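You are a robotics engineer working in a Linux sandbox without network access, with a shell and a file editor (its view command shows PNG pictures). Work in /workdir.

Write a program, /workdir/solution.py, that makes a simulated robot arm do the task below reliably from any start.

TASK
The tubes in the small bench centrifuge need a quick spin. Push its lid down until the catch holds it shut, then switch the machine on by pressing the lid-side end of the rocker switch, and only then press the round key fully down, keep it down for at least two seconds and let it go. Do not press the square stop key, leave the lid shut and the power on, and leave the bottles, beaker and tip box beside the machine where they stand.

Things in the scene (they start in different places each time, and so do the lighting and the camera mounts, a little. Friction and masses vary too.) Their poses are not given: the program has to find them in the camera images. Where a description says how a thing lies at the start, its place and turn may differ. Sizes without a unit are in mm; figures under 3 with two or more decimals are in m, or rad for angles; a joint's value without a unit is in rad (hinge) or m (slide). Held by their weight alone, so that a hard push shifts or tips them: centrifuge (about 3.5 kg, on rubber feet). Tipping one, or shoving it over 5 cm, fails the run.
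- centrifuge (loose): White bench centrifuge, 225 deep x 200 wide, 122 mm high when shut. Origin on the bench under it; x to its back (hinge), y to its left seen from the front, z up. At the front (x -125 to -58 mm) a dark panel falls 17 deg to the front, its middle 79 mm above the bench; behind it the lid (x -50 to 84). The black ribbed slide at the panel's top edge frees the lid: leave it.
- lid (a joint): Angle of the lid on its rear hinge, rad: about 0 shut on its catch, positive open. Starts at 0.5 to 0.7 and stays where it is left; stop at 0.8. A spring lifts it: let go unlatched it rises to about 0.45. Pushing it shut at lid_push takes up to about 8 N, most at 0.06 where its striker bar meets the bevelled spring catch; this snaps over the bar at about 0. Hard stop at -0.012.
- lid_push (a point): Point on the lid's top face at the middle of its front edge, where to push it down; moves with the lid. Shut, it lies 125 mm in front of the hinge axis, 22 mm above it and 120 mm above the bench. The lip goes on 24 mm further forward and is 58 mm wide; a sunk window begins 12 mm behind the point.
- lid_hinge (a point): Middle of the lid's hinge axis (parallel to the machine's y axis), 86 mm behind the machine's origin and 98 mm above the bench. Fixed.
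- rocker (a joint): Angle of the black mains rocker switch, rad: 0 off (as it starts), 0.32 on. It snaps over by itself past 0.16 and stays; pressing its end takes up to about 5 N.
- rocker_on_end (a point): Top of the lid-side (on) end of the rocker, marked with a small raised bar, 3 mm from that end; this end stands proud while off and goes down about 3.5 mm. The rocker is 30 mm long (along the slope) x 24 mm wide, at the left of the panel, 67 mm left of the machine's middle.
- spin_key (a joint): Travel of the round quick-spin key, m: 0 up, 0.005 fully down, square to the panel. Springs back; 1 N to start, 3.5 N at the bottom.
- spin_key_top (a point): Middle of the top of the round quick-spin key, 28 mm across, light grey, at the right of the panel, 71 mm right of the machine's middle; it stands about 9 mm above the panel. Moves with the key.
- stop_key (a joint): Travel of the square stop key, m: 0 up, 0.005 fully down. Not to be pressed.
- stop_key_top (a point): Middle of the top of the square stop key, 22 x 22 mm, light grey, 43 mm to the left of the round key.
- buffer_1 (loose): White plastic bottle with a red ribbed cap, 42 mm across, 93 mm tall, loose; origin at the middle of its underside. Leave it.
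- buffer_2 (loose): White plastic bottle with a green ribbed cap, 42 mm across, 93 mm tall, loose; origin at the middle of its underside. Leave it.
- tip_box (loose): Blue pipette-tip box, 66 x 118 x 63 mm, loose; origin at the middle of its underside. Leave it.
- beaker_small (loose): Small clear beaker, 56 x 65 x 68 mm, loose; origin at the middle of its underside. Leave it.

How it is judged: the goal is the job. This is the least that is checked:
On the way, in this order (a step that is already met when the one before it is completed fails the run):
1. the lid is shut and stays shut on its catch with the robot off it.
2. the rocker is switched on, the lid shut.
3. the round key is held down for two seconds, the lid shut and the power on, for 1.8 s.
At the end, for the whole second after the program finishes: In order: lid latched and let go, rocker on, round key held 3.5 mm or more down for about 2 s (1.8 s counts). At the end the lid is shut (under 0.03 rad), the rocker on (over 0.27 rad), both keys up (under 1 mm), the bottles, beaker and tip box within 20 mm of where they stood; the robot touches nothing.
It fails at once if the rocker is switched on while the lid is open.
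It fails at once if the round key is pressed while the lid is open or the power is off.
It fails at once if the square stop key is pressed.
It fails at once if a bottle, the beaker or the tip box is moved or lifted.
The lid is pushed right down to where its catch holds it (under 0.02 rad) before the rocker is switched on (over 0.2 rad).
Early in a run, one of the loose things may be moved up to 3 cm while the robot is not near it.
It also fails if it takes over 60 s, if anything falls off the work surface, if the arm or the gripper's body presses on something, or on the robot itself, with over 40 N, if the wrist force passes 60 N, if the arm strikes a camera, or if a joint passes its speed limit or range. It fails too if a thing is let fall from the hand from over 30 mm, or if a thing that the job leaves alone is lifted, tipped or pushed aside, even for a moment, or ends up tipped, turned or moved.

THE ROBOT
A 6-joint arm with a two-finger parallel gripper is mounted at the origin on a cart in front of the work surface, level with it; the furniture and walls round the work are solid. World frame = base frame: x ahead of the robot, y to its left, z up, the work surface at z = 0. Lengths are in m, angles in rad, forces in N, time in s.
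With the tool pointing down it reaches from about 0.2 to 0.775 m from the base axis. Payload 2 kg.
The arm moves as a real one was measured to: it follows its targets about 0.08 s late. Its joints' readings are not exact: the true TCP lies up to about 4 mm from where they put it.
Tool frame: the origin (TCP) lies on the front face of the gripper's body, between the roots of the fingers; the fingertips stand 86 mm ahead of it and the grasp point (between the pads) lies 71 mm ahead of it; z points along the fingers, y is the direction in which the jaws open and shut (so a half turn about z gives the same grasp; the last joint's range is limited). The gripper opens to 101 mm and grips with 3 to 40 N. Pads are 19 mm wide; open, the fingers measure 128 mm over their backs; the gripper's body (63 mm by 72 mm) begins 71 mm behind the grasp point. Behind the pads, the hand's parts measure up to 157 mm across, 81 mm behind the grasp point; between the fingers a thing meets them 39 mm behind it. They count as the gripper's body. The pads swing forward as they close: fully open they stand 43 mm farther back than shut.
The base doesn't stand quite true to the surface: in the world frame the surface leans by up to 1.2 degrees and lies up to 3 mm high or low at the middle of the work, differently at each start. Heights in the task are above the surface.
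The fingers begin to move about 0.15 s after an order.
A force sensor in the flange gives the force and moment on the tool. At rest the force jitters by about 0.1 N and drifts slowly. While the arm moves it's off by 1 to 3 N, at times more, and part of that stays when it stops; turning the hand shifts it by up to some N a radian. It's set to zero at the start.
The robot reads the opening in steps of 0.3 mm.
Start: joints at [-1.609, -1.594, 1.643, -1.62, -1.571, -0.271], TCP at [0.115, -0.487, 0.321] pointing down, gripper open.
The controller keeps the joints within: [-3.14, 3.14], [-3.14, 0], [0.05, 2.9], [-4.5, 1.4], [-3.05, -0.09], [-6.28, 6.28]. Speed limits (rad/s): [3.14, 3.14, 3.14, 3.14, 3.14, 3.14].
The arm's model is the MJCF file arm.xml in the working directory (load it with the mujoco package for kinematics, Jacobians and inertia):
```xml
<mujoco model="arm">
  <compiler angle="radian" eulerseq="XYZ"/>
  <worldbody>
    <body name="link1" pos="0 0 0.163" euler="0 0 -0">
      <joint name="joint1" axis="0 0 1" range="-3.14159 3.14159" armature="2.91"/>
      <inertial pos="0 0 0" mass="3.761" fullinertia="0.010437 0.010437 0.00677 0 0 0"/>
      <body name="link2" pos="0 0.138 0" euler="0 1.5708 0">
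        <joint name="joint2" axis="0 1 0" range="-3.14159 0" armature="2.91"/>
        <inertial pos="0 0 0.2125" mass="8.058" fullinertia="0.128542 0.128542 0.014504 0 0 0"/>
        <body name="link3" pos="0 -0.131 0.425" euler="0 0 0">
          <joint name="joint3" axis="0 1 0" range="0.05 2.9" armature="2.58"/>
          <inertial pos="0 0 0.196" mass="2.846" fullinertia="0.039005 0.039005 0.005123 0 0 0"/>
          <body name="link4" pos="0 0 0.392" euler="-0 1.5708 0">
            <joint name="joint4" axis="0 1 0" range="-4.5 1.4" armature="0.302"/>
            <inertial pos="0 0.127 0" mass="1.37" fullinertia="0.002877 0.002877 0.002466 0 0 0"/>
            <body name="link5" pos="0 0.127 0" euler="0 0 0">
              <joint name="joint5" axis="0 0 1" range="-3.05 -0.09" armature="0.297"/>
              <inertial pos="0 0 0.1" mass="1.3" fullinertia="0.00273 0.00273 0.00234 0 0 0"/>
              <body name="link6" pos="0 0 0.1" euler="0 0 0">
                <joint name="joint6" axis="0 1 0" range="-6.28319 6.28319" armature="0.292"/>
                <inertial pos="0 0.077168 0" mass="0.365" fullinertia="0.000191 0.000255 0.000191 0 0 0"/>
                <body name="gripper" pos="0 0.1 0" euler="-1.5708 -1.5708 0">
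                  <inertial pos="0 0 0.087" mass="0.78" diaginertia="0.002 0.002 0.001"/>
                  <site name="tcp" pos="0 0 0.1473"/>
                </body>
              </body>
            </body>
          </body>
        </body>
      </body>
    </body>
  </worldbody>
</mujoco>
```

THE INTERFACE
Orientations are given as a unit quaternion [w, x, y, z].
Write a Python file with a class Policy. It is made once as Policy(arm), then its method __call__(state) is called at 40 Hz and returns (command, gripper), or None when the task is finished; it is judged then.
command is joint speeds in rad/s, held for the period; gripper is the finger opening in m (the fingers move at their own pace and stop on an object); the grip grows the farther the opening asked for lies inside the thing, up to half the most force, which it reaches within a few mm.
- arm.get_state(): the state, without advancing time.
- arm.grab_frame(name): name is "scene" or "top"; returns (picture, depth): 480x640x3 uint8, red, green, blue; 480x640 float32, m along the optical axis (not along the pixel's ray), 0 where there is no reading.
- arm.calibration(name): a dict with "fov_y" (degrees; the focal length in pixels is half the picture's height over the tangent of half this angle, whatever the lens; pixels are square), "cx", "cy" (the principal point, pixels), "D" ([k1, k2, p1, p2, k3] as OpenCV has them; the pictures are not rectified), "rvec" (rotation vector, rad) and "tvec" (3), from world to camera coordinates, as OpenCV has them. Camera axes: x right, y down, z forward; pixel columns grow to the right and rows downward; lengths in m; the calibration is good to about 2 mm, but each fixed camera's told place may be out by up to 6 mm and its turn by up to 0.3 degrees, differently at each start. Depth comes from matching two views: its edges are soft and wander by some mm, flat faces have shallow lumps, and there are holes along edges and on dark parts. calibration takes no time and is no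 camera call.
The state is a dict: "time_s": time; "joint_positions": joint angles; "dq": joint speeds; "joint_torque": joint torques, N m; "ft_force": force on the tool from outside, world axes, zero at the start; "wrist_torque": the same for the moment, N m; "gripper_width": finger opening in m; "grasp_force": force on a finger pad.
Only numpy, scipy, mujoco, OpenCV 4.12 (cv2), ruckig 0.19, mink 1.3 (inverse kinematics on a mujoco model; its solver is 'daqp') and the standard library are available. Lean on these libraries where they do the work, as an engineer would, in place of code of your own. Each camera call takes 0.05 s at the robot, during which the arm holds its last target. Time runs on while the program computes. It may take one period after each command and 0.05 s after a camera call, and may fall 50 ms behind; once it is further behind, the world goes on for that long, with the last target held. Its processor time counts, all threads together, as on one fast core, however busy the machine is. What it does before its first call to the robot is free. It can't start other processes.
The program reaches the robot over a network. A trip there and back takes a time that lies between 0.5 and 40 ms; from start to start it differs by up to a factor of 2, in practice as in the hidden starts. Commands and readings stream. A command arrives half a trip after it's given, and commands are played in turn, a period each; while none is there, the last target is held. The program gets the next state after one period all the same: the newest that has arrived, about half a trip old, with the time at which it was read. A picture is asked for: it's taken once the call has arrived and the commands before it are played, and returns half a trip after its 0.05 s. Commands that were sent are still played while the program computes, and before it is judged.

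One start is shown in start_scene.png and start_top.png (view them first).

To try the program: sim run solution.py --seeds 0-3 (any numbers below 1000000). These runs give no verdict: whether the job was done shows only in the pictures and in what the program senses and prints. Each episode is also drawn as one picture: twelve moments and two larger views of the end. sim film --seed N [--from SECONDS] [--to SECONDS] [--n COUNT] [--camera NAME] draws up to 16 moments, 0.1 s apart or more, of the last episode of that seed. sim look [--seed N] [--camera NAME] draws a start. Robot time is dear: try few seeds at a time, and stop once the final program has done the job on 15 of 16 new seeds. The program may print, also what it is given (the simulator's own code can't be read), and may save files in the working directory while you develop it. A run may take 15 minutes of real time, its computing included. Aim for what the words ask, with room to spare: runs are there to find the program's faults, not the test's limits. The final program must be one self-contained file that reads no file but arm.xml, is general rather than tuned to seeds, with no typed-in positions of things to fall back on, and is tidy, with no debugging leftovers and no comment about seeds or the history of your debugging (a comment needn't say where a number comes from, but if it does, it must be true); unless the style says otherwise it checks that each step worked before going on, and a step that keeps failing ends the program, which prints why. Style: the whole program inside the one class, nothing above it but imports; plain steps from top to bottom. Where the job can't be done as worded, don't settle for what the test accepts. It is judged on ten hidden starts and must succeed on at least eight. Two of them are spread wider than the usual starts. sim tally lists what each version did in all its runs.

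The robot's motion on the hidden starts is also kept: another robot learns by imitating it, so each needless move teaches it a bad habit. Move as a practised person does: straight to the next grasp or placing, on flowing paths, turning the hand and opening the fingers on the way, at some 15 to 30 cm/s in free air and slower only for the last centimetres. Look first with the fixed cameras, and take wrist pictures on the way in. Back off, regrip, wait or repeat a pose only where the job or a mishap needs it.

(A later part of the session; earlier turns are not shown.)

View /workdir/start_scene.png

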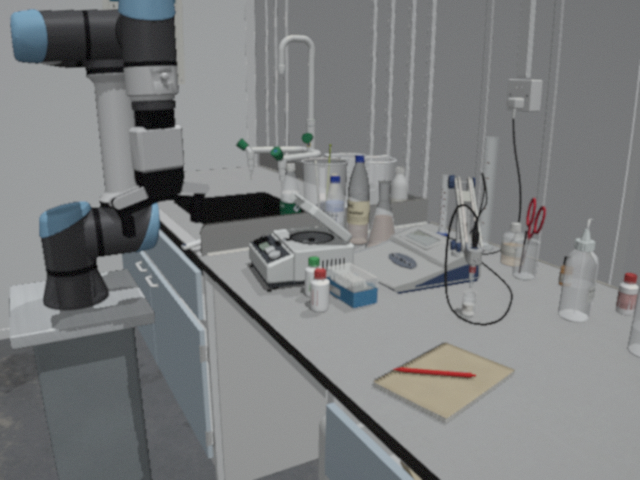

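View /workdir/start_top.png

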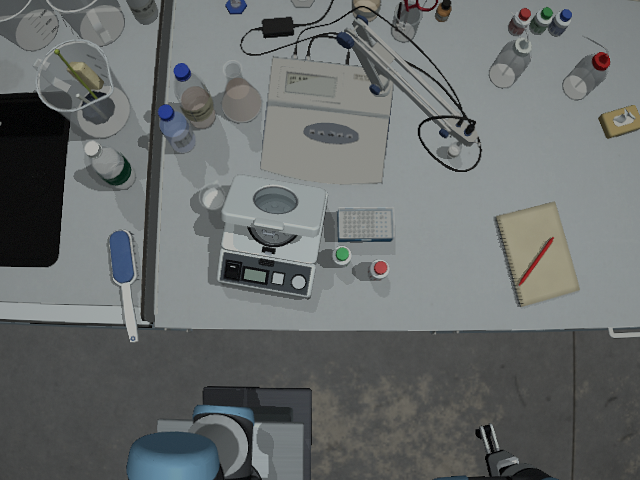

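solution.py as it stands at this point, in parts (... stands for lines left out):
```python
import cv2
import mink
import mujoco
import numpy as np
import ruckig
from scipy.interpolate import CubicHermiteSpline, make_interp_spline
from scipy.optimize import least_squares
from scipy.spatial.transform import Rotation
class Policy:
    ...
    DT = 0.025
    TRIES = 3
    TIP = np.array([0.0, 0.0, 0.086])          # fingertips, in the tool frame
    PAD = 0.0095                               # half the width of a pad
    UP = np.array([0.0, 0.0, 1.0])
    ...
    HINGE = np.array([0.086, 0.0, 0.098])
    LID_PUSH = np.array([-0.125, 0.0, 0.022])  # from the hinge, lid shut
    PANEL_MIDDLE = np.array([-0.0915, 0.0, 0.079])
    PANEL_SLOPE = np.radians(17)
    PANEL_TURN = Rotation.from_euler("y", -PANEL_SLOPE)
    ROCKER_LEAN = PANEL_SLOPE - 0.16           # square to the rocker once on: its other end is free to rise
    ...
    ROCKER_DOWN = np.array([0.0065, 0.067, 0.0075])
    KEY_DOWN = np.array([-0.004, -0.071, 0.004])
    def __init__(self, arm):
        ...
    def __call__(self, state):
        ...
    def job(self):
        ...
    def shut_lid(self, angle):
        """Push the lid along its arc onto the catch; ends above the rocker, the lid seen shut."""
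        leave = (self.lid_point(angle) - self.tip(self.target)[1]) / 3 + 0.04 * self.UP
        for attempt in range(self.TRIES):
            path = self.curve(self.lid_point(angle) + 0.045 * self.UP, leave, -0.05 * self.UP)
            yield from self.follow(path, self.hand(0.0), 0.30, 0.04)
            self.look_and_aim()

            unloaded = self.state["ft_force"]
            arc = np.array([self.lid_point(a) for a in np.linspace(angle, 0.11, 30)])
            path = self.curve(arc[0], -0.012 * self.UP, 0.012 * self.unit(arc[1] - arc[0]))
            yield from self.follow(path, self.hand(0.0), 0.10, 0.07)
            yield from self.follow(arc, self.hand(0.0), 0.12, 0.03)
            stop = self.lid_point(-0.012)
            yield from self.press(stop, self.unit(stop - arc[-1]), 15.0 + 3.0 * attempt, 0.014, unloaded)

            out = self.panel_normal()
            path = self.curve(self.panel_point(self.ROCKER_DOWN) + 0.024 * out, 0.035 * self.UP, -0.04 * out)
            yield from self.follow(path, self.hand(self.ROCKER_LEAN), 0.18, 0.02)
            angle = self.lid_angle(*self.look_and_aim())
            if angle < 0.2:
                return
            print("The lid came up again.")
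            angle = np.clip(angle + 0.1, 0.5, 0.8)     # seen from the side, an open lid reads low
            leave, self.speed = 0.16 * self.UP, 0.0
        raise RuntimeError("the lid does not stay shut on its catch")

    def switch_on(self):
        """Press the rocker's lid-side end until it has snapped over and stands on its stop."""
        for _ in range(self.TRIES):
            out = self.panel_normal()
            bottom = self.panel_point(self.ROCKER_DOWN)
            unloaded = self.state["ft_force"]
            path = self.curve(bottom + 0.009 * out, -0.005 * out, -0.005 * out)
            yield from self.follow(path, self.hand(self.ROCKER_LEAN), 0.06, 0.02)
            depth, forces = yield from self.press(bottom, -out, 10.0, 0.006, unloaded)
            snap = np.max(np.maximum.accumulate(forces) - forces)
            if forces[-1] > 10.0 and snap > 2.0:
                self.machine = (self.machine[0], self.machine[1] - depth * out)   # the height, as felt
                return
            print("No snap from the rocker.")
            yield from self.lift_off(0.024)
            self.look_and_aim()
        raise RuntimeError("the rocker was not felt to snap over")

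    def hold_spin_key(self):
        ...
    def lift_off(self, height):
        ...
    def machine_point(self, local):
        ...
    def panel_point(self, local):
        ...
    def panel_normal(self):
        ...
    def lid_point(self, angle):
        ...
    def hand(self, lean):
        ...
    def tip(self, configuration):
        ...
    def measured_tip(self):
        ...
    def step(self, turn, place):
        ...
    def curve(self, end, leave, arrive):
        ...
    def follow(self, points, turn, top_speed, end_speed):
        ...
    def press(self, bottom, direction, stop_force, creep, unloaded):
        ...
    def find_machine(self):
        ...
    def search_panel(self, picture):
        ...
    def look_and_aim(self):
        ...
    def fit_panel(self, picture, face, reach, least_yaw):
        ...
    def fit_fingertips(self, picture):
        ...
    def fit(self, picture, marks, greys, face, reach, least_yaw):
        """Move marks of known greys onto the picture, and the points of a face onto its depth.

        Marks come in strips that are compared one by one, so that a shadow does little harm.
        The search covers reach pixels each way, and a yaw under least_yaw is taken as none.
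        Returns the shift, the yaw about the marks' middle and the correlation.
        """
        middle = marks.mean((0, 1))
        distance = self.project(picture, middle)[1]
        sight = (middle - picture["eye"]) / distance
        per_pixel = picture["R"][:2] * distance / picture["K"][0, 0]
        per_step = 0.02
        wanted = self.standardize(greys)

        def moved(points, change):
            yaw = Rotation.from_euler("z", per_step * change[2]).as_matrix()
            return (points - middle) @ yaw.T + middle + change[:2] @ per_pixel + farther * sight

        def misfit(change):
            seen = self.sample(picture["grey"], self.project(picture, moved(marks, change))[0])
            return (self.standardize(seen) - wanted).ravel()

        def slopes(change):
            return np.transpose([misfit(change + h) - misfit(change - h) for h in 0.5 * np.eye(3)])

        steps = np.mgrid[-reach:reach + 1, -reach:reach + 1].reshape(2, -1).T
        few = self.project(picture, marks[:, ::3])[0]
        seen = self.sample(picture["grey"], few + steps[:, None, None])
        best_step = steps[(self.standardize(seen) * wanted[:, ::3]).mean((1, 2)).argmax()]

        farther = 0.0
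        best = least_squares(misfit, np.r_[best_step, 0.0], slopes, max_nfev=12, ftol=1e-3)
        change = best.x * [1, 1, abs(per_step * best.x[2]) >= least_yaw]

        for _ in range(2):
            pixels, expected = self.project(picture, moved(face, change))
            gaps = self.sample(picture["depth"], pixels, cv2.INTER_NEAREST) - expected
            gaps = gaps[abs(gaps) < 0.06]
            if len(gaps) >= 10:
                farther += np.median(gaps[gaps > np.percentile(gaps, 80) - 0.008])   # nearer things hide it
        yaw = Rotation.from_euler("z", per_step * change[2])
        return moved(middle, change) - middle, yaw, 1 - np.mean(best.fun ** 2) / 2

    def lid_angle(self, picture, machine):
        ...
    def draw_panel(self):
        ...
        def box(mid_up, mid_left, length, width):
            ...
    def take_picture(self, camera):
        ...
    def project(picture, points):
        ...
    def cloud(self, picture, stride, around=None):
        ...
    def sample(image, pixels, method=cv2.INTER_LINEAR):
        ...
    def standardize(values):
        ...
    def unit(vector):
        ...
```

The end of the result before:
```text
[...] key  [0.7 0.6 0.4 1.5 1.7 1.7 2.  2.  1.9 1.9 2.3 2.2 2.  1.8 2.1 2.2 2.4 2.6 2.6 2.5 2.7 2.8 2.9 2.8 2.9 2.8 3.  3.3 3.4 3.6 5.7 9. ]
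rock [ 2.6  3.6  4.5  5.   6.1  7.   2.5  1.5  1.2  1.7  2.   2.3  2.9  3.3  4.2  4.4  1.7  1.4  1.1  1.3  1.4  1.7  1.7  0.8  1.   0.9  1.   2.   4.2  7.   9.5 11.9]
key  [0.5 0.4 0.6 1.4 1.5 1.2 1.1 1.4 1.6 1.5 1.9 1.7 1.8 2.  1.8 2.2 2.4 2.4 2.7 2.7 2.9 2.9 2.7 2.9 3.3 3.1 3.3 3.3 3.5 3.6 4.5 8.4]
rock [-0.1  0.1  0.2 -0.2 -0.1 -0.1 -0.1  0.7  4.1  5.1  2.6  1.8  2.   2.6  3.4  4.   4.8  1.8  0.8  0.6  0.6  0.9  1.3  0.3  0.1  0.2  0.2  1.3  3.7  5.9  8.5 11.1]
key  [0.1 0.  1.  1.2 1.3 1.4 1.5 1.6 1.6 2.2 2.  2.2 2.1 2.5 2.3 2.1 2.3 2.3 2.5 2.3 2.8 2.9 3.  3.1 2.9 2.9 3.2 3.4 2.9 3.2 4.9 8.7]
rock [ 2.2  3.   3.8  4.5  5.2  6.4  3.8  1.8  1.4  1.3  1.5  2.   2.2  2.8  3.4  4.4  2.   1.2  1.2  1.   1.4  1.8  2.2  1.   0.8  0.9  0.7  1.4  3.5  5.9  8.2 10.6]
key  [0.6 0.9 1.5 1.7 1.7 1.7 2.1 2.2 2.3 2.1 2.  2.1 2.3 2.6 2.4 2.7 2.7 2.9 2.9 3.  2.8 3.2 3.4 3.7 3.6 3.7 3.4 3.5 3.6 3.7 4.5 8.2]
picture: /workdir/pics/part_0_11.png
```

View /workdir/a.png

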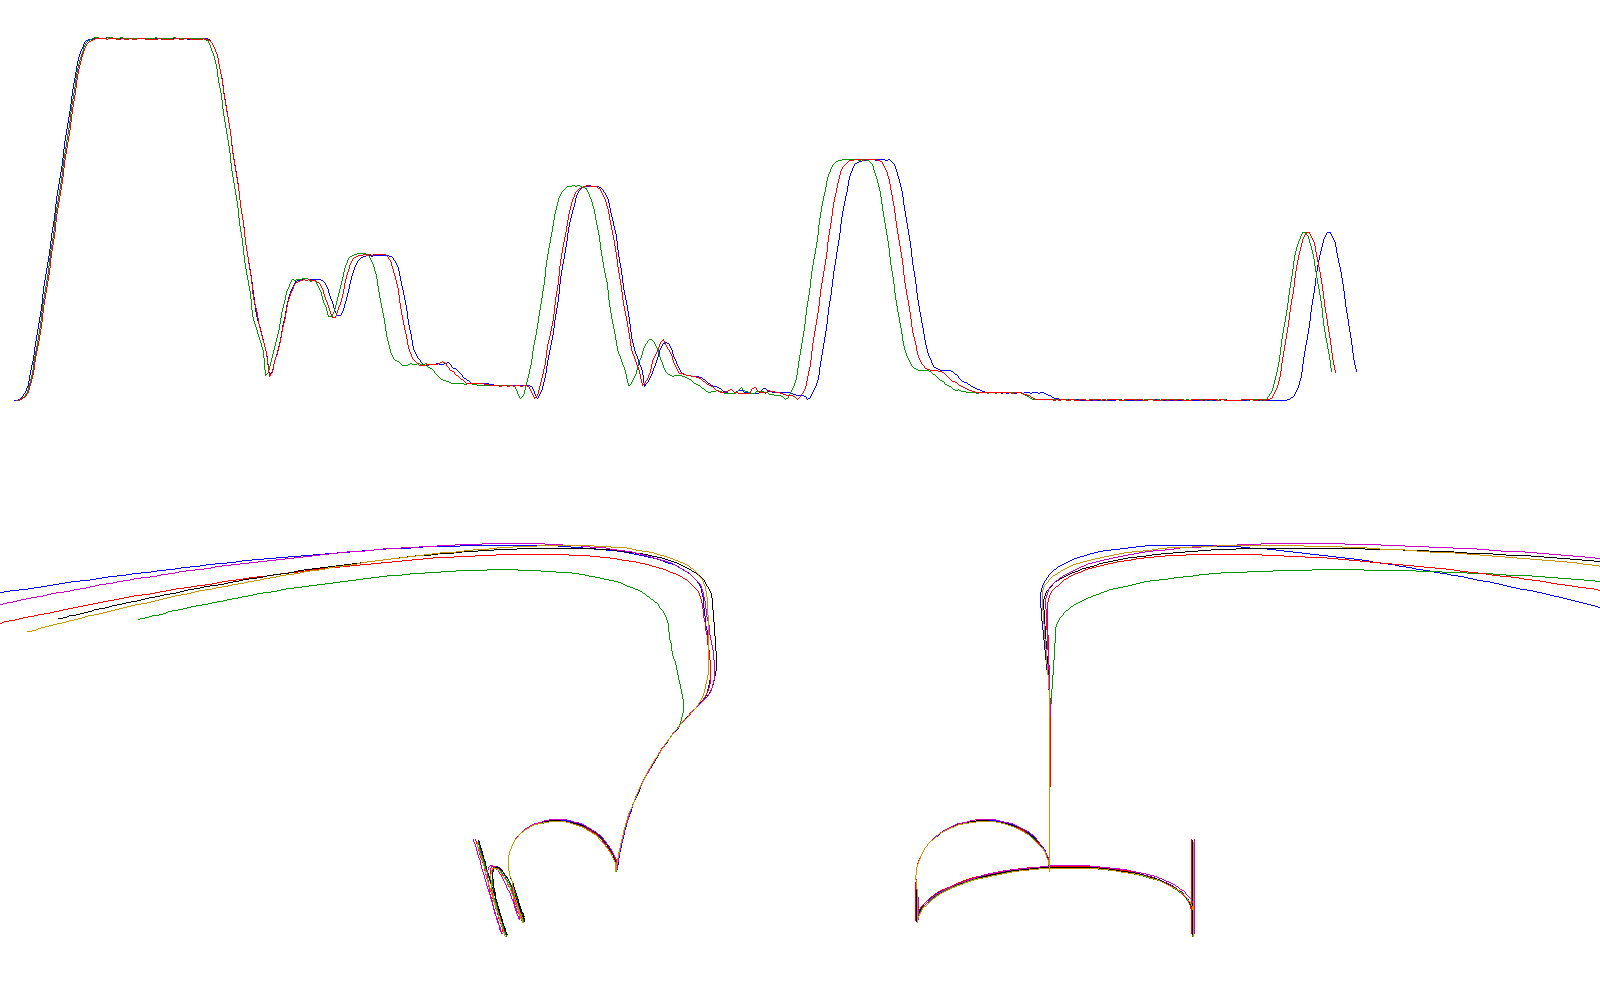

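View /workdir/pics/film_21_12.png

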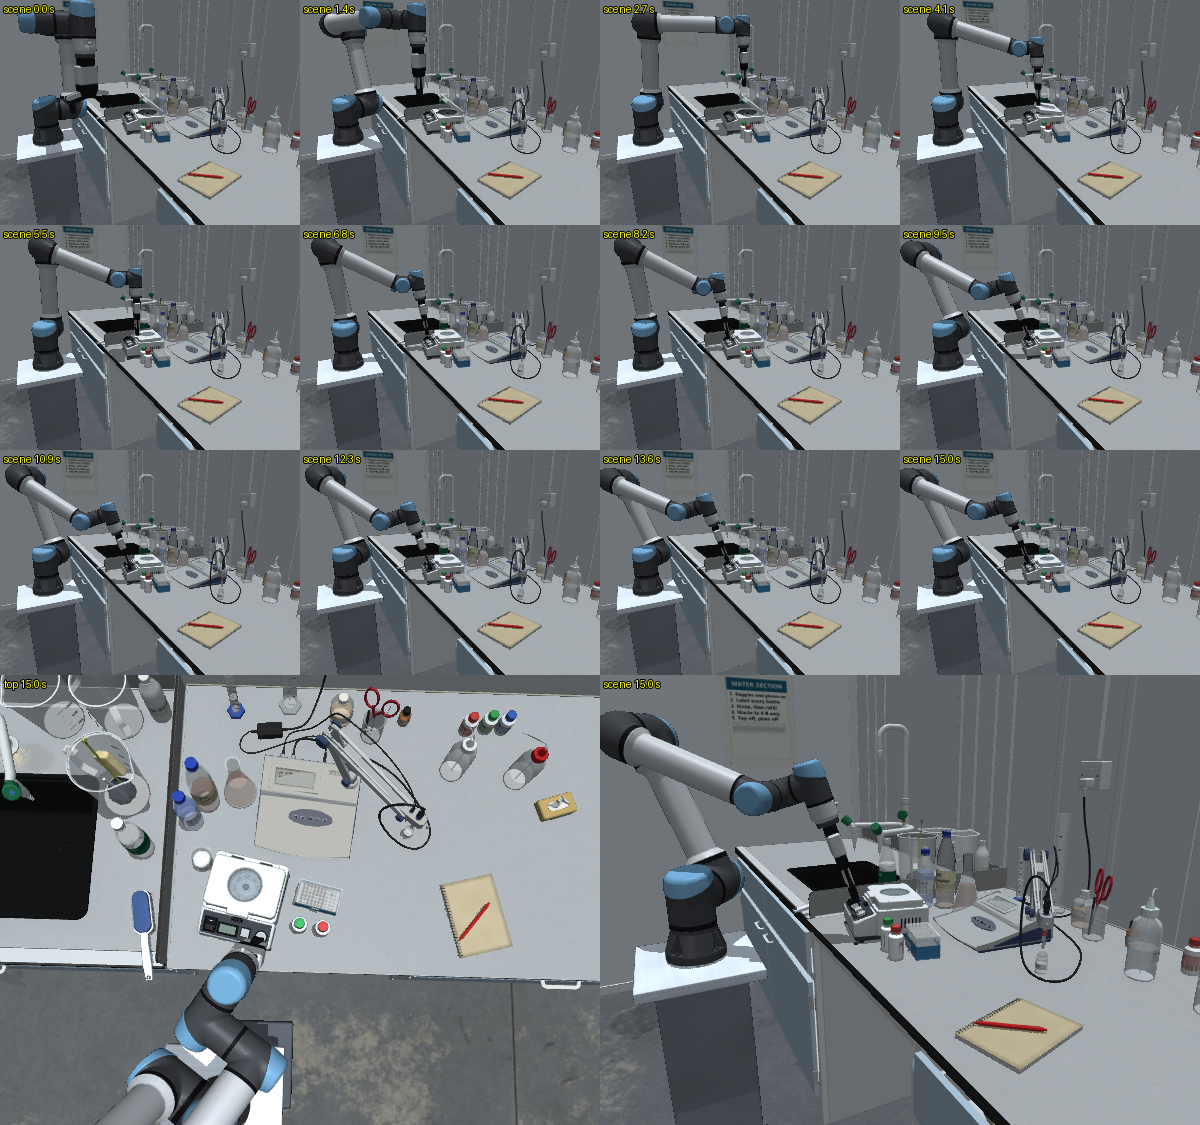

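```bash
cd /workdir; python - <<'E'
s=open('solution.py').read()
def rep(a,b):
    global s
    assert s.count(a)==1,(a,s.count(a)); s=s.replace(a,b)
rep("0.10, 0.07)","0.10, 0.10)"); rep("0.12, 0.03)","0.10, 0.03)"); rep("snap > 2.0","snap > 1.6")
rep("        farther = 0.0\n        best =","        best =")
rep("        per_step = 0.02\n","        per_step = 0.02                        # a change is pixels right, pixels down and steps of yaw\n        farther = 0.0\n")
open('solution.py','w').write(s)
E
cat solution.py; sim run solution.py --seeds 1000-1015
```

```text
import cv2
import mink
import mujoco
import numpy as np
import ruckig
from scipy.interpolate import CubicHermiteSpline, make_interp_spline
from scipy.optimize import least_squares
from scipy.spatial.transform import Rotation


class Policy:
    """Shut the centrifuge's lid, switch it on and hold its spin key, all with the shut fingertips.

    The top camera finds the machine. Above the lid and above the rocker the scene camera measures
    the panel against the fingertips, which cancels calibration errors and any shift of the machine.
    Every press ends on force. A pose is a pair (Rotation, position); lengths are in m.
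    """

    DT = 0.025
    TRIES = 3
    TIP = np.array([0.0, 0.0, 0.086])          # fingertips, in the tool frame
    PAD = 0.0095                               # half the width of a pad
    UP = np.array([0.0, 0.0, 1.0])

    # In the machine's frame.
    HINGE = np.array([0.086, 0.0, 0.098])
    LID_PUSH = np.array([-0.125, 0.0, 0.022])  # from the hinge, lid shut
    PANEL_MIDDLE = np.array([-0.0915, 0.0, 0.079])
    PANEL_SLOPE = np.radians(17)
    PANEL_TURN = Rotation.from_euler("y", -PANEL_SLOPE)
    ROCKER_LEAN = PANEL_SLOPE - 0.16           # square to the rocker once on: its other end is free to rise

    # In the panel's frame: up the slope, to the left, out of the face.
    ROCKER_DOWN = np.array([0.0065, 0.067, 0.0075])
    KEY_DOWN = np.array([-0.004, -0.071, 0.004])

    def __init__(self, arm):
        model = mujoco.MjModel.from_xml_path("arm.xml")
        self.target = mink.Configuration(model)
        self.measured = mink.Configuration(model)
        self.ik_task = mink.FrameTask("tcp", "site", position_cost=1.0, orientation_cost=0.5)
        self.ik_limits = [mink.ConfigurationLimit(model),
                          mink.VelocityLimit(model, {model.joint(i).name: 2.0 for i in range(6)})]
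        self.panel_pattern, self.panel_marks, self.panel_greys = self.draw_panel()
        self.arm = arm
        self.state = None
        self.machine = None
        self.tip_error = np.zeros(3)
        self.speed = 0.0
        self.commands = self.job()

    def __call__(self, state):
        self.state = state
        try:
            return next(self.commands, None)
        except RuntimeError as why:
            print("Stopped:", why)
            return None

    # ---------------------------------------------------------------- the job

    def job(self):
        self.target.update(self.state["joint_positions"])
        lid_angle = self.find_machine()
        yield from self.shut_lid(lid_angle)
        yield from self.switch_on()
        yield from self.hold_spin_key()
        yield from self.lift_off(0.05)
        print("Done: lid shut, power on, spin key held and let go.")

    def shut_lid(self, angle):
        """Push the lid along its arc onto the catch; ends above the rocker, the lid seen shut."""
        leave = (self.lid_point(angle) - self.tip(self.target)[1]) / 3 + 0.04 * self.UP
        for attempt in range(self.TRIES):
            path = self.curve(self.lid_point(angle) + 0.045 * self.UP, leave, -0.05 * self.UP)
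            yield from self.follow(path, self.hand(0.0), 0.30, 0.04)
            self.look_and_aim()

            unloaded = self.state["ft_force"]
            arc = np.array([self.lid_point(a) for a in np.linspace(angle, 0.11, 30)])
            path = self.curve(arc[0], -0.012 * self.UP, 0.012 * self.unit(arc[1] - arc[0]))
            yield from self.follow(path, self.hand(0.0), 0.10, 0.10)
            yield from self.follow(arc, self.hand(0.0), 0.10, 0.03)
            stop = self.lid_point(-0.012)
            yield from self.press(stop, self.unit(stop - arc[-1]), 15.0 + 3.0 * attempt, 0.014, unloaded)

            out = self.panel_normal()
            path = self.curve(self.panel_point(self.ROCKER_DOWN) + 0.024 * out, 0.035 * self.UP, -0.04 * out)
            yield from self.follow(path, self.hand(self.ROCKER_LEAN), 0.18, 0.02)
            angle = self.lid_angle(*self.look_and_aim())
            if angle < 0.2:
                return
            print("The lid came up again.")
            angle = np.clip(angle + 0.1, 0.5, 0.8)     # seen from the side, an open lid reads low
            leave, self.speed = 0.16 * self.UP, 0.0
        raise RuntimeError("the lid does not stay shut on its catch")

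    def switch_on(self):
        """Press the rocker's lid-side end until it has snapped over and stands on its stop."""
        for _ in range(self.TRIES):
            out = self.panel_normal()
            bottom = self.panel_point(self.ROCKER_DOWN)
            unloaded = self.state["ft_force"]
            path = self.curve(bottom + 0.009 * out, -0.005 * out, -0.005 * out)
            yield from self.follow(path, self.hand(self.ROCKER_LEAN), 0.06, 0.02)
            depth, forces = yield from self.press(bottom, -out, 10.0, 0.006, unloaded)
            snap = np.max(np.maximum.accumulate(forces) - forces)
            if forces[-1] > 10.0 and snap > 1.6:
                self.machine = (self.machine[0], self.machine[1] - depth * out)   # the height, as felt
                return
            print("No snap from the rocker.")
            yield from self.lift_off(0.024)
            self.look_and_aim()
        raise RuntimeError("the rocker was not felt to snap over")

    def hold_spin_key(self):
        """Press the round key onto its stop and keep it there for over two seconds."""
        out = self.panel_normal()
        bottom = self.panel_point(self.KEY_DOWN)
        path = self.curve(bottom + 0.011 * out, 0.035 * out, -0.035 * out)
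        yield from self.follow(path, self.hand(self.PANEL_SLOPE), 0.20, 0.025)
        for _ in range(self.TRIES):
            unloaded = self.state["ft_force"]
            depth, forces = yield from self.press(bottom, -out, 7.0, 0.006, unloaded)
            held = forces[-1] > 7.0 and abs(depth) < 0.003
            until = self.state["time_s"] + 2.25
            while held and self.state["time_s"] < until:
                yield np.zeros(6), 0.0
                held = (self.state["ft_force"] - unloaded) @ out > 4.5
            if held:
                return
            print("The spin key is not on its stop.")
            yield from self.lift_off(0.015)
        raise RuntimeError("the spin key was not felt to stay on its stop")

    def lift_off(self, height):
        turn, place = self.tip(self.target)
        yield from self.follow(np.linspace(place, place + height * self.panel_normal()), turn, 0.15, 0.0)

    # ---------------------------------------------------------------- places on the machine

    def machine_point(self, local):
        return self.machine[0].apply(local) + self.machine[1]

    def panel_point(self, local):
        return self.machine_point(self.PANEL_TURN.apply(local) + self.PANEL_MIDDLE)

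    def panel_normal(self):
        return (self.machine[0] * self.PANEL_TURN).apply(self.UP)

    def lid_point(self, angle):
        """Where the upright fingertips stand when their front edge rides on the lid without sliding."""
        half_pad = np.array([self.PAD, 0.0, 0.0])
        edge = Rotation.from_euler("y", angle).apply(self.LID_PUSH - half_pad - [0.002, 0.0, 0.0])
        return self.machine_point(self.HINGE + edge + half_pad)

    def hand(self, lean):
        """Fingers down and leaning to the machine's back, the jaws across the machine."""
        return self.machine[0] * Rotation.from_euler("YX", [-lean, np.pi])

    # ---------------------------------------------------------------- moving

    def tip(self, configuration):
        tcp = configuration.get_transform_frame_to_world("tcp", "site")
        turn = Rotation.from_matrix(tcp.rotation().as_matrix())
        return turn, tcp.translation() + turn.apply(self.TIP)

    def measured_tip(self):
        self.measured.update(self.state["joint_positions"])
        return self.tip(self.measured)

    def step(self, turn, place):
        """The command that brings the fingertips' target to this pose in one period."""
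        self.ik_task.set_target(mink.SE3.from_rotation_and_translation(
            mink.SO3.from_matrix(turn.as_matrix()), place - turn.apply(self.TIP)))
        speeds = mink.solve_ik(self.target, [self.ik_task], self.DT, "daqp", 1e-6, limits=self.ik_limits)
        self.target.integrate_inplace(speeds, self.DT)
        return speeds, 0.0

    def curve(self, end, leave, arrive):
        """Points of a cubic Bezier curve from the fingertips to end, given its two handles."""
        ends = [self.tip(self.target)[1], end]
        return CubicHermiteSpline([0, 1], ends, [3 * leave, 3 * arrive])(np.linspace(0, 1, 200))

    def follow(self, points, turn, top_speed, end_speed):
        """Run along the points with limited jerk, turning the hand on the way."""
        lengths = np.r_[0.0, np.cumsum(np.linalg.norm(np.diff(points, axis=0), axis=1))]
        path = make_interp_spline(lengths, points)
        plan, timing = ruckig.InputParameter(1), ruckig.Trajectory(1)
        plan.current_position, plan.current_velocity = [0.0], [self.speed]
        plan.target_position, plan.target_velocity = [lengths[-1]], [end_speed]
        plan.max_velocity, plan.max_acceleration, plan.max_jerk = [top_speed], [0.6], [5.0]
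        ruckig.Ruckig(1).calculate(plan, timing)
        first = self.tip(self.target)[0]
        twist = (turn * first.inv()).as_rotvec()
        for time in np.linspace(0, timing.duration, round(timing.duration / self.DT) + 1)[1:]:
            along = timing.at_time(time)[0][0]
            share = along / lengths[-1]
            yield self.step(Rotation.from_rotvec(twist * share ** 2 * (3 - 2 * share)) * first, path(along))
        self.speed = end_speed

    def press(self, bottom, direction, stop_force, creep, unloaded):
        """Push on, slowing to creep near bottom, until stop_force is felt or bottom is well passed.

        Returns the depth reached past bottom and the forces met on the way.
        """
        turn, place = self.tip(self.target)
        forces = []
        while True:
            forces.append((unloaded - self.state["ft_force"]) @ direction)
            ahead = (bottom - place) @ direction
            if forces[-1] > stop_force or ahead < -0.018:
                self.speed = 0.0
                return (self.measured_tip()[1] - bottom) @ direction, np.array(forces)
            self.speed = np.clip(4.0 * (ahead - 0.001), creep, max(self.speed, creep))
            place = place + direction * self.speed * self.DT
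            yield self.step(turn, place)

    # ---------------------------------------------------------------- seeing

    def find_machine(self):
        """Find the machine with the top camera; returns the angle of its lid."""
        for _ in range(self.TRIES):
            picture = self.take_picture("top")
            self.machine = self.search_panel(picture)
            face = self.panel_point(self.panel_marks.reshape(-1, 3))
            self.machine, score = self.fit_panel(picture, face, 3, 0.0)
            if score > 0.6:
                return np.clip(self.lid_angle(picture, self.machine), 0.45, 0.8)
        raise RuntimeError("the centrifuge's panel was not found in the top picture")

    def search_panel(self, picture):
        """Rough pose of the machine: the best match of the panel anywhere in reach on the bench."""
        cloud = self.cloud(picture, 6)
        bench = cloud[(np.hypot(*cloud[:, :2].T) < 0.8) & (cloud[:, 0] > 0.3)]
        plane = np.zeros(3)
        for band in (0.02, 0.008, 0.005):
            rows = np.c_[bench[:, :2], np.ones(len(bench))]
            near = abs(rows @ plane - bench[:, 2]) < band
            plane = np.linalg.lstsq(rows[near], bench[near, 2], rcond=None)[0]
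        lean = Rotation.from_rotvec([plane[1], -plane[0], 0.0])

        cell = 0.004
        x, y = np.mgrid[0.0:1.0:cell, -0.5:0.5:cell]
        level = np.stack([x, y, plane[0] * x + plane[1] * y + plane[2] + self.PANEL_MIDDLE[2]], -1)
        plan_view = self.sample(cv2.blur(picture["grey"], (2, 2)), self.project(picture, level)[0]).astype(np.uint8)
        pattern = cv2.resize(self.panel_pattern, (48, 16), interpolation=cv2.INTER_AREA).astype(np.uint8)
        best = (-1.0, 0.0, None)
        for yaw in np.arange(-60.0, 61.0, 5.0):
            warp = cv2.getRotationMatrix2D((x.shape[1] / 2, x.shape[0] / 2), -yaw, 1.0)
            scores = cv2.matchTemplate(cv2.warpAffine(plan_view, warp, x.shape[::-1]), pattern, cv2.TM_CCOEFF_NORMED)
            _, score, _, (column, row) = cv2.minMaxLoc(scores)
            if score > best[0]:
                best = (score, yaw, cv2.invertAffineTransform(warp) @ [column + 23.5, row + 7.5, 1.0])
        middle = self.sample(level.astype(np.float32), best[2][None])[0]
        turn = lean * Rotation.from_euler("z", best[1], degrees=True)
        return turn, middle - turn.apply(self.PANEL_MIDDLE)

    def look_and_aim(self):
        """Place the machine by where the scene camera sees it against the fingertips.

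        Returns the picture and the machine's pose as that picture has it.
        """
        picture = self.take_picture("scene")
        x, z = np.mgrid[-0.105:0.05:0.004, 0.035:0.066:0.004]
        right_wall = self.machine_point(np.c_[x.ravel(), np.full(x.size, -0.1), z.ravel()])
        seen, panel_score = self.fit_panel(picture, right_wall, 14, 0.045)
        tip_error, tip_score = self.fit_fingertips(picture)
        if tip_score > 0.75:
            self.tip_error = tip_error
        if panel_score < 0.45:
            print("The panel does not show in the scene picture; its last measured place is kept.")
            return picture, (self.machine[0], self.machine[1] + self.tip_error)
        self.machine = (seen[0], seen[1] - self.tip_error)
        return picture, seen

    def fit_panel(self, picture, face, reach, least_yaw):
        """The machine's pose as this picture has it, and the quality of the match."""
        marks = self.panel_point(self.panel_marks.reshape(-1, 3)).reshape(self.panel_marks.shape)
        shift, yaw, score = self.fit(picture, marks, self.panel_greys, face, reach, least_yaw)
        middle = marks.mean((0, 1))
        return (yaw * self.machine[0], yaw.apply(self.machine[1] - middle) + middle + shift), score

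    def fit_fingertips(self, picture):
        """How far the black fingertips appear from where the joints put them, and the match's quality."""
        turn, tip = picture["tip"]
        back = -turn.apply(self.UP)
        side = self.unit(np.cross(back, tip - picture["eye"]))
        across, along = (m.reshape(-1, 1) for m in np.mgrid[-0.0195:0.02:0.0015, -0.005:0.024:0.0015])
        marks = tip + across * side + along * back
        greys = np.clip(np.maximum(abs(across) - 0.0125, 0.002 - along) / 0.002, -1, 1)
        # Depth is poor on the black pads, so the range comes from the side of the gripper's body.
        x, z = np.mgrid[-0.009:0.01:0.003, -0.11:-0.065:0.003]
        body_side = tip + turn.apply(np.c_[x.ravel(), np.full(x.size, 0.036), z.ravel()] - self.TIP)
        shift, _, score = self.fit(picture, marks[None], greys.T, body_side, 6, np.inf)
        return shift, score

    def fit(self, picture, marks, greys, face, reach, least_yaw):
        """Move marks of known greys onto the picture, and the points of a face onto its depth.

        Marks come in strips that are compared one by one, so that a shadow does little harm.
        The search covers reach pixels each way, and a yaw under least_yaw is taken as none.
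        Returns the shift, the yaw about the marks' middle and the correlation.
        """
        middle = marks.mean((0, 1))
        distance = self.project(picture, middle)[1]
        sight = (middle - picture["eye"]) / distance
        per_pixel = picture["R"][:2] * distance / picture["K"][0, 0]
        per_step = 0.02                        # a change is pixels right, pixels down and steps of yaw
        farther = 0.0
        wanted = self.standardize(greys)

        def moved(points, change):
            yaw = Rotation.from_euler("z", per_step * change[2]).as_matrix()
            return (points - middle) @ yaw.T + middle + change[:2] @ per_pixel + farther * sight

        def misfit(change):
            seen = self.sample(picture["grey"], self.project(picture, moved(marks, change))[0])
            return (self.standardize(seen) - wanted).ravel()

        def slopes(change):
            return np.transpose([misfit(change + h) - misfit(change - h) for h in 0.5 * np.eye(3)])

        steps = np.mgrid[-reach:reach + 1, -reach:reach + 1].reshape(2, -1).T
        few = self.project(picture, marks[:, ::3])[0]
        seen = self.sample(picture["grey"], few + steps[:, None, None])
        best_step = steps[(self.standardize(seen) * wanted[:, ::3]).mean((1, 2)).argmax()]

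        best = least_squares(misfit, np.r_[best_step, 0.0], slopes, max_nfev=12, ftol=1e-3)
        change = best.x * [1, 1, abs(per_step * best.x[2]) >= least_yaw]

        for _ in range(2):
            pixels, expected = self.project(picture, moved(face, change))
            gaps = self.sample(picture["depth"], pixels, cv2.INTER_NEAREST) - expected
            gaps = gaps[abs(gaps) < 0.06]
            if len(gaps) >= 10:
                farther += np.median(gaps[gaps > np.percentile(gaps, 80) - 0.008])   # nearer things hide it
        yaw = Rotation.from_euler("z", per_step * change[2])
        return moved(middle, change) - middle, yaw, 1 - np.mean(best.fun ** 2) / 2

    def lid_angle(self, picture, machine):
        """The lid's angle, from the depth points that lie on its front half either side of the hand."""
        turn, place = machine
        points = turn.inv().apply(self.cloud(picture, 2, place) - place) - self.HINGE
        radius = np.hypot(points[:, 0], points[:, 2])
        angles = np.arctan2(points[:, 2], -points[:, 0]) - np.arctan2(0.024, radius)
        on_lid = ((abs(abs(points[:, 1]) - 0.075) < 0.03) & (abs(radius - 0.095) < 0.03)
                  & (angles > -0.1) & (angles < 0.9))
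        if on_lid.sum() < 10:
            raise RuntimeError("the lid cannot be seen")
        return np.median(angles[on_lid])

    def draw_panel(self):
        """The panel as a picture at 1 mm per pixel, and as four strips of marks with their greys."""
        up, left = np.mgrid[-31.5:32, -95.5:96]

        def box(mid_up, mid_left, length, width):
            return (abs(up - mid_up) < length / 2) & (abs(left - mid_left) < width / 2)

        grey, height = np.full(up.shape, 175, np.float32), np.zeros(up.shape)
        from_key = np.hypot(up + 4, left + 71)
        for part, part_grey, part_height in (
                (box(0, 0, 60, 184), 70, 0),                               # dark plate
                (box(24, 0, 12, 32), 30, 3),                               # slide
                (box(-4, 67, 40, 34), 20, 4),                              # rocker
                (box(-6, 20, 31, 55), 20, 1), (box(-6, 20, 23, 45), 125, 1),   # display
                (box(-4, -28, 27, 27), 30, 1), (box(-4, -28, 22, 22), 170, 9),  # stop key
                (from_key < 17, 30, 1), (from_key < 14, 170, 9)):          # spin key
            grey[part], height[part] = part_grey, part_height
        marks = np.stack([up, left, height], -1)[::2, ::3] / 1000
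        greys = cv2.GaussianBlur(grey, (0, 0), 1.2)[::2, ::3]
        return grey, marks.transpose(1, 0, 2).reshape(4, -1, 3), greys.T.reshape(4, -1)

    # ---------------------------------------------------------------- cameras and small helpers

    def take_picture(self, camera):
        colour, depth = self.arm.grab_frame(camera)
        self.state = self.arm.get_state()
        lens = self.arm.calibration(camera)
        focal = depth.shape[0] / 2 / np.tan(np.radians(lens["fov_y"]) / 2)
        turn = Rotation.from_rotvec(lens["rvec"]).as_matrix()
        grey = cv2.cvtColor(colour, cv2.COLOR_RGB2GRAY).astype(np.float32)
        return {"grey": cv2.GaussianBlur(grey, (0, 0), 0.6), "depth": depth, "tip": self.measured_tip(),
                "K": np.array([[focal, 0, lens["cx"]], [0, focal, lens["cy"]], [0, 0, 1]]),
                "D": np.asarray(lens["D"], float), "R": turn, "eye": -turn.T @ lens["tvec"]}

    @staticmethod
    def project(picture, points):
        """Pixels and depths of world points."""
        local = (points - picture["eye"]) @ picture["R"].T
        pixels = cv2.projectPoints(local.reshape(-1, 3), np.zeros(3), np.zeros(3), picture["K"], picture["D"])[0]
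        return pixels.reshape(*local.shape[:-1], 2), local[..., 2]

    def cloud(self, picture, stride, around=None):
        """World points of every stride-th depth reading, of all or of those around a point."""
        rows, columns = np.nonzero(picture["depth"][::stride, ::stride])
        pixels = stride * np.c_[columns, rows]
        if around is not None:
            pixels = pixels[abs(pixels - self.project(picture, around)[0]).max(1) < 100]
        rays = cv2.undistortPoints(pixels[:, None].astype(float), picture["K"], picture["D"])[:, 0]
        depth = picture["depth"][pixels[:, 1], pixels[:, 0], None]
        return (np.c_[rays, np.ones(len(rays))] * depth) @ picture["R"] + picture["eye"]

    @staticmethod
    def sample(image, pixels, method=cv2.INTER_LINEAR):
        table = pixels.astype(np.float32).reshape(-1, pixels.shape[-2], 2)
        return cv2.remap(image, table, None, method).reshape(pixels.shape[:-1] + image.shape[2:])

    @staticmethod
    def standardize(values):
        return (values - values.mean(-1, keepdims=True)) / (values.std(-1, keepdims=True) + 1e-3)

    @staticmethod
    def unit(vector):
        return vector / np.linalg.norm(vector)
seed 1000: ran (14.62 s, 0.07 s of it while the program computed)
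  peaks (forces smoothed over 0.04 s; joint_speed as a share of its limit): {'wrist_N': 18.5, 'joint_speed': 0.24}
  printed:
    Done: lid shut, power on, spin key held and let go.
seed 1001: ran (14.45 s, 0.07 s of it while the program computed)
  peaks (forces smoothed over 0.04 s; joint_speed as a share of its limit): {'wrist_N': 18.09, 'joint_speed': 0.22}
  printed:
    Done: lid shut, power on, spin key held and let go.
seed 1002: ran (14.19 s, 0.09 s of it while the program computed)
  peaks (forces smoothed over 0.04 s; joint_speed as a share of its limit): {'wrist_N': 16.86, 'joint_speed': 0.22}
  printed:
    Done: lid shut, power on, spin key held and let go.
seed 1003: ran (14.07 s, 0.07 s of it while the program computed)
  peaks (forces smoothed over 0.04 s; joint_speed as a share of its limit): {'wrist_N': 17.97, 'joint_speed': 0.21}
  printed:
    Done: lid shut, power on, spin key held and let go.
seed 1004: ran (14.02 s, 0.09 s of it while the program computed)
  peaks (forces smoothed over 0.04 s; joint_speed as a share of its limit): {'wrist_N': 17.18, 'joint_speed': 0.22}
  printed:
    Done: lid shut, power on, spin key held and let go.
seed 1005: ran (14.32 s, 0.07 s of it while the program computed)
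  peaks (forces smoothed over 0.04 s; joint_speed as a share of its limit): {'wrist_N': 17.72, 'joint_speed': 0.24}
  printed:
    Done: lid shut, power on, spin key held and let go.
seed 1006: ran (13.93 s, 0.06 s of it while the program computed)
  peaks (forces smoothed over 0.04 s; joint_speed as a share of its limit): {'wrist_N': 17.58, 'joint_speed': 0.21}
  printed:
    Done: lid shut, power on, spin key held and let go.
seed 1007: ran (14.33 s, 0.08 s of it while the program computed)
  peaks (forces smoothed over 0.04 s; joint_speed as a share of its limit): {'wrist_N': 19.12, 'joint_speed': 0.23}
  printed:
    Done: lid shut, power on, spin key held and let go.
seed 1008: ran (14.14 s, 0.07 s of it while the program computed)
  peaks (forces smoothed over 0.04 s; joint_speed as a share of its limit): {'wrist_N': 17.88, 'joint_speed': 0.23}
  printed:
    Done: lid shut, power on, spin key held and let go.
seed 1009: ran (14.12 s, 0.07 s of it while the program computed)
  peaks (forces smoothed over 0.04 s; joint_speed as a share of its limit): {'wrist_N': 17.13, 'joint_speed': 0.22}
  printed:
    Done: lid shut, power on, spin key held and let go.
seed 1010: ran (14.13 s, 0.08 s of it while the program computed)
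  peaks (forces smoothed over 0.04 s; joint_speed as a share of its limit): {'wrist_N': 16.56, 'joint_speed': 0.23}
  printed:
    Done: lid shut, power on, spin key held and let go.
seed 1011: ran (14.34 s, 0.14 s of it while the program computed)
  peaks (forces smoothed over 0.04 s; joint_speed as a share of its limit): {'wrist_N': 17.33, 'joint_speed': 0.22}
  printed:
    Done: lid shut, power on, spin key held and let go.
seed 1012: ran (14.67 s, 0.07 s of it while the program computed)
  peaks (forces smoothed over 0.04 s; joint_speed as a share of its limit): {'wrist_N': 18.51, 'joint_speed': 0.24}
  printed:
    Done: lid shut, power on, spin key held and let go.
seed 1013: ran (14.0 s, 0.07 s of it while the program computed)
  peaks (forces smoothed over 0.04 s; joint_speed as a share of its limit): {'wrist_N': 17.57, 'joint_speed': 0.21}
  printed:
    Done: lid shut, power on, spin key held and let go.
seed 1014: ran (14.41 s, 0.06 s of it while the program computed)
  peaks (forces smoothed over 0.04 s; joint_speed as a share of its limit): {'wrist_N': 17.45, 'joint_speed': 0.23}
  printed:
    Done: lid shut, power on, spin key held and let go.
seed 1015: ran (14.52 s, 0.07 s of it while the program computed)
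  peaks (forces smoothed over 0.04 s; joint_speed as a share of its limit): {'wrist_N': 19.56, 'joint_speed': 0.24}
  printed:
    Done: lid shut, power on, spin key held and let go.
seed 1000 drawn, picture: /workdir/pics/film_37_1000.png
seed 1001 drawn, picture: /workdir/pics/film_37_1001.png
seed 1002 drawn, picture: /workdir/pics/film_37_1002.png
seed 1003 drawn, picture: /workdir/pics/film_37_1003.png
seed 1004 drawn, picture: /workdir/pics/film_37_1004.png
seed 1005 drawn, picture: /workdir/pics/film_37_1005.png
seed 1006 drawn, picture: /workdir/pics/film_37_1006.png
seed 1007 drawn, picture: /workdir/pics/film_37_1007.png
seed 1008 drawn, picture: /workdir/pics/film_37_1008.png
seed 1009 drawn, picture: /workdir/pics/film_37_1009.png
seed 1010 drawn, picture: /workdir/pics/film_37_1010.png
seed 1011 drawn, picture: /workdir/pics/film_37_1011.png
seed 1012 drawn, picture: /workdir/pics/film_37_1012.png
seed 1013 drawn, picture: /workdir/pics/film_37_1013.png
seed 1014 drawn, picture: /workdir/pics/film_37_1014.png
seed 1015 drawn, picture: /workdir/pics/film_37_1015.png
16 run
```

```bash
cd /workdir; python - <<'E'
import cv2,numpy as np
T=[]
for s in range(1000,1016):
    I=cv2.imread(f'pics/film_37_{s}.png')
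    a=cv2.resize(I[830:990,170:430],(390,240),interpolation=cv2.INTER_CUBIC)
    b=np.vstack([cv2.resize(I[y+95:y+155,x+105:x+205],(200,120),interpolation=cv2.INTER_CUBIC) for x,y in((0,0),(900,450))])
    T.append(np.hstack([a,b]))
cv2.imwrite('a.png',np.vstack([np.hstack(T[i:i+4]) for i in range(0,16,4)]))
E
sim tally; mkdir -p dev; mv v?.py t.py off*.py lib.py grab.py probe.py dbg*.py *.txt b.png data dev/; ls
```

View /workdir/a.png

```text
version 1, grab.py: 8 runs, on seeds 0-7; peak wrist force 0 N, highest fall 0 mm, largest shift of a thing to be left alone 0 mm
version 2, probe.py: 2 runs, on seeds 0-1; peak wrist force 28 N, highest fall 0 mm, largest shift of a thing to be left alone 0 mm
version 3, dbg.py: 4 runs, on seeds 0-3; peak wrist force 18 N, highest fall 0 mm, largest shift of a thing to be left alone 0 mm
version 4, dbgf.py: 1 runs, on seeds 20; peak wrist force 20 N, highest fall 0 mm, largest shift of a thing to be left alone 0 mm
version 5, dbg.py: 6 runs, on seeds 10-15; peak wrist force 18 N, highest fall 0 mm, largest shift of a thing to be left alone 0 mm
version 6, solution.py as it stands: 16 runs, on seeds 1000-1015; peak wrist force 20 N, highest fall 0 mm, largest shift of a thing to be left alone 0 mm
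a.png
arm.xml
dev
pics
solution.py
start_scene.png
start_top.png
```

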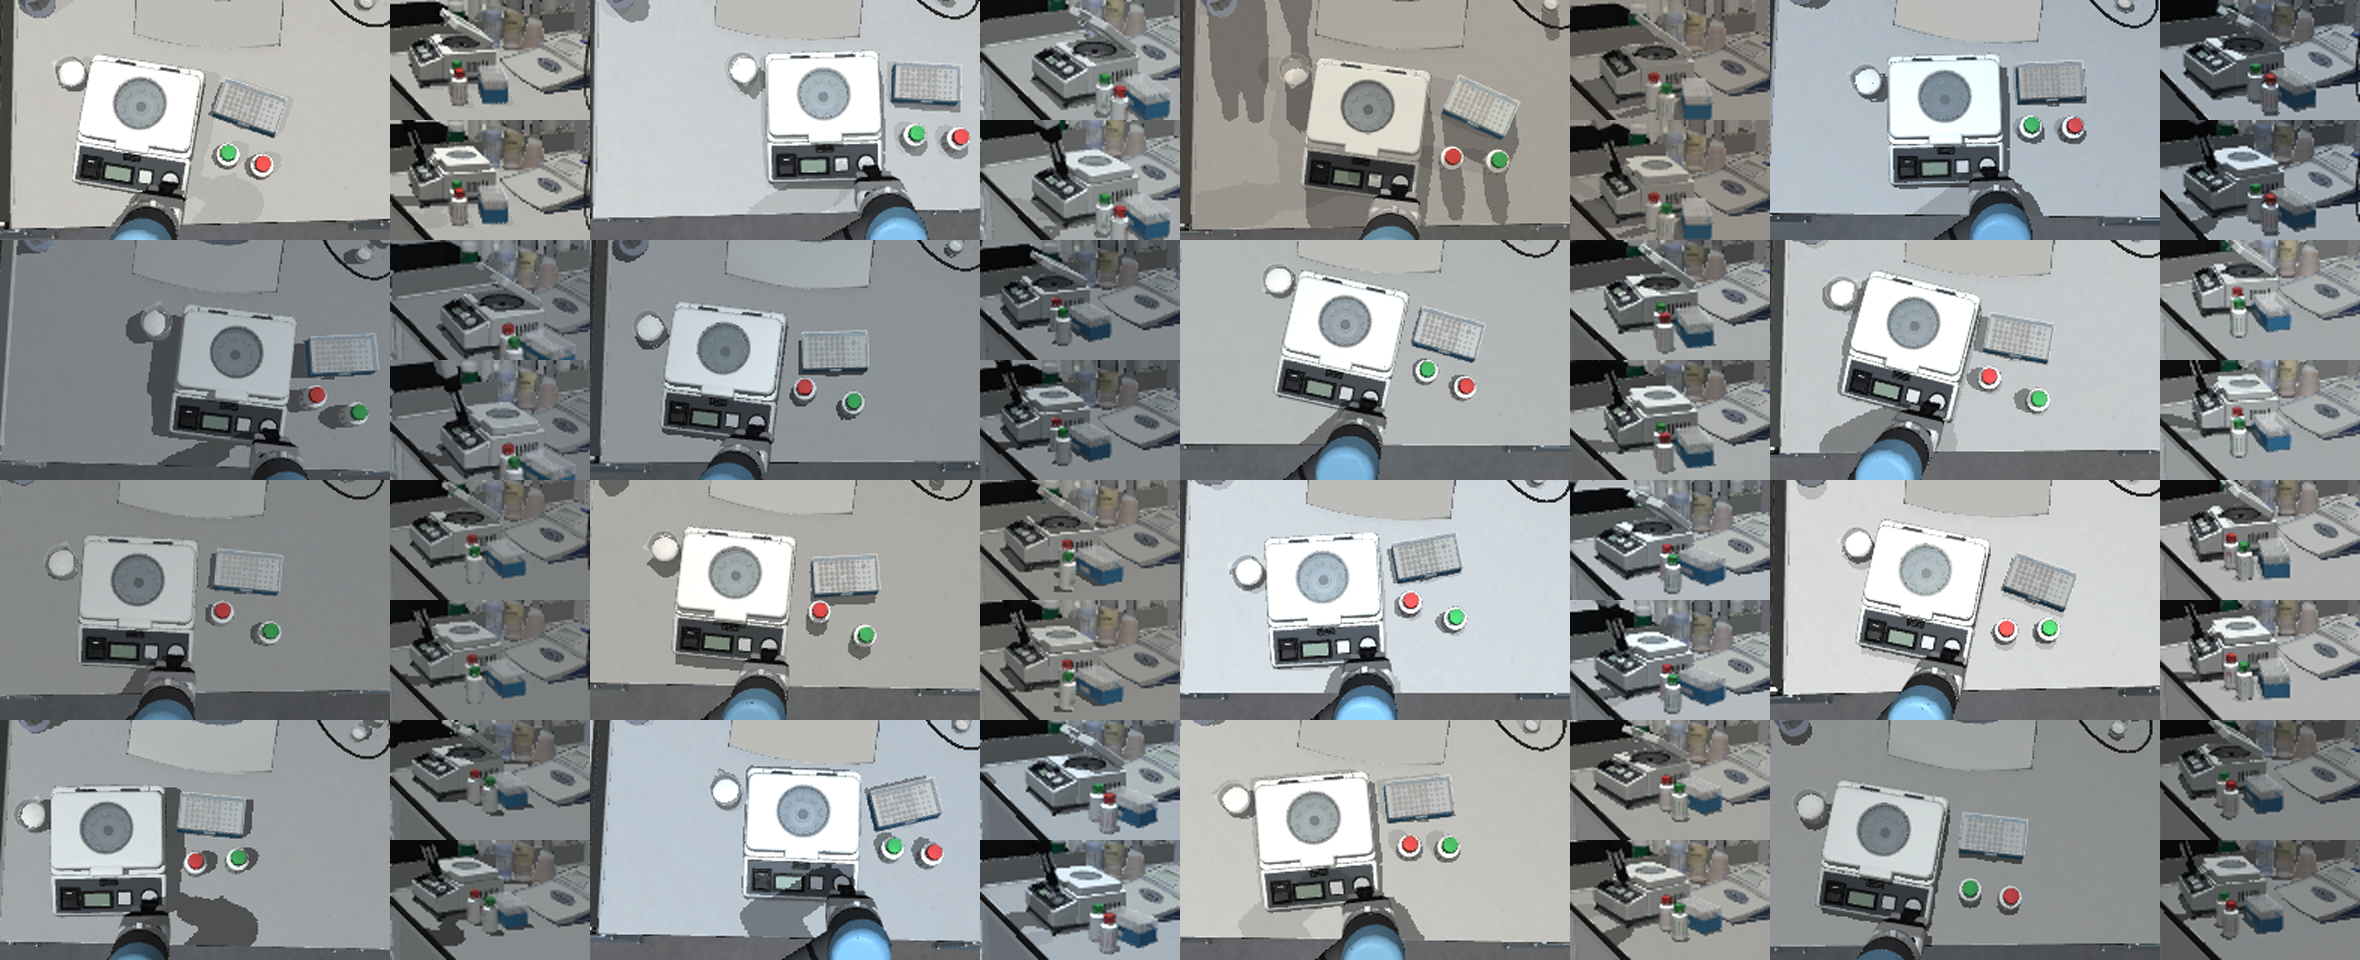

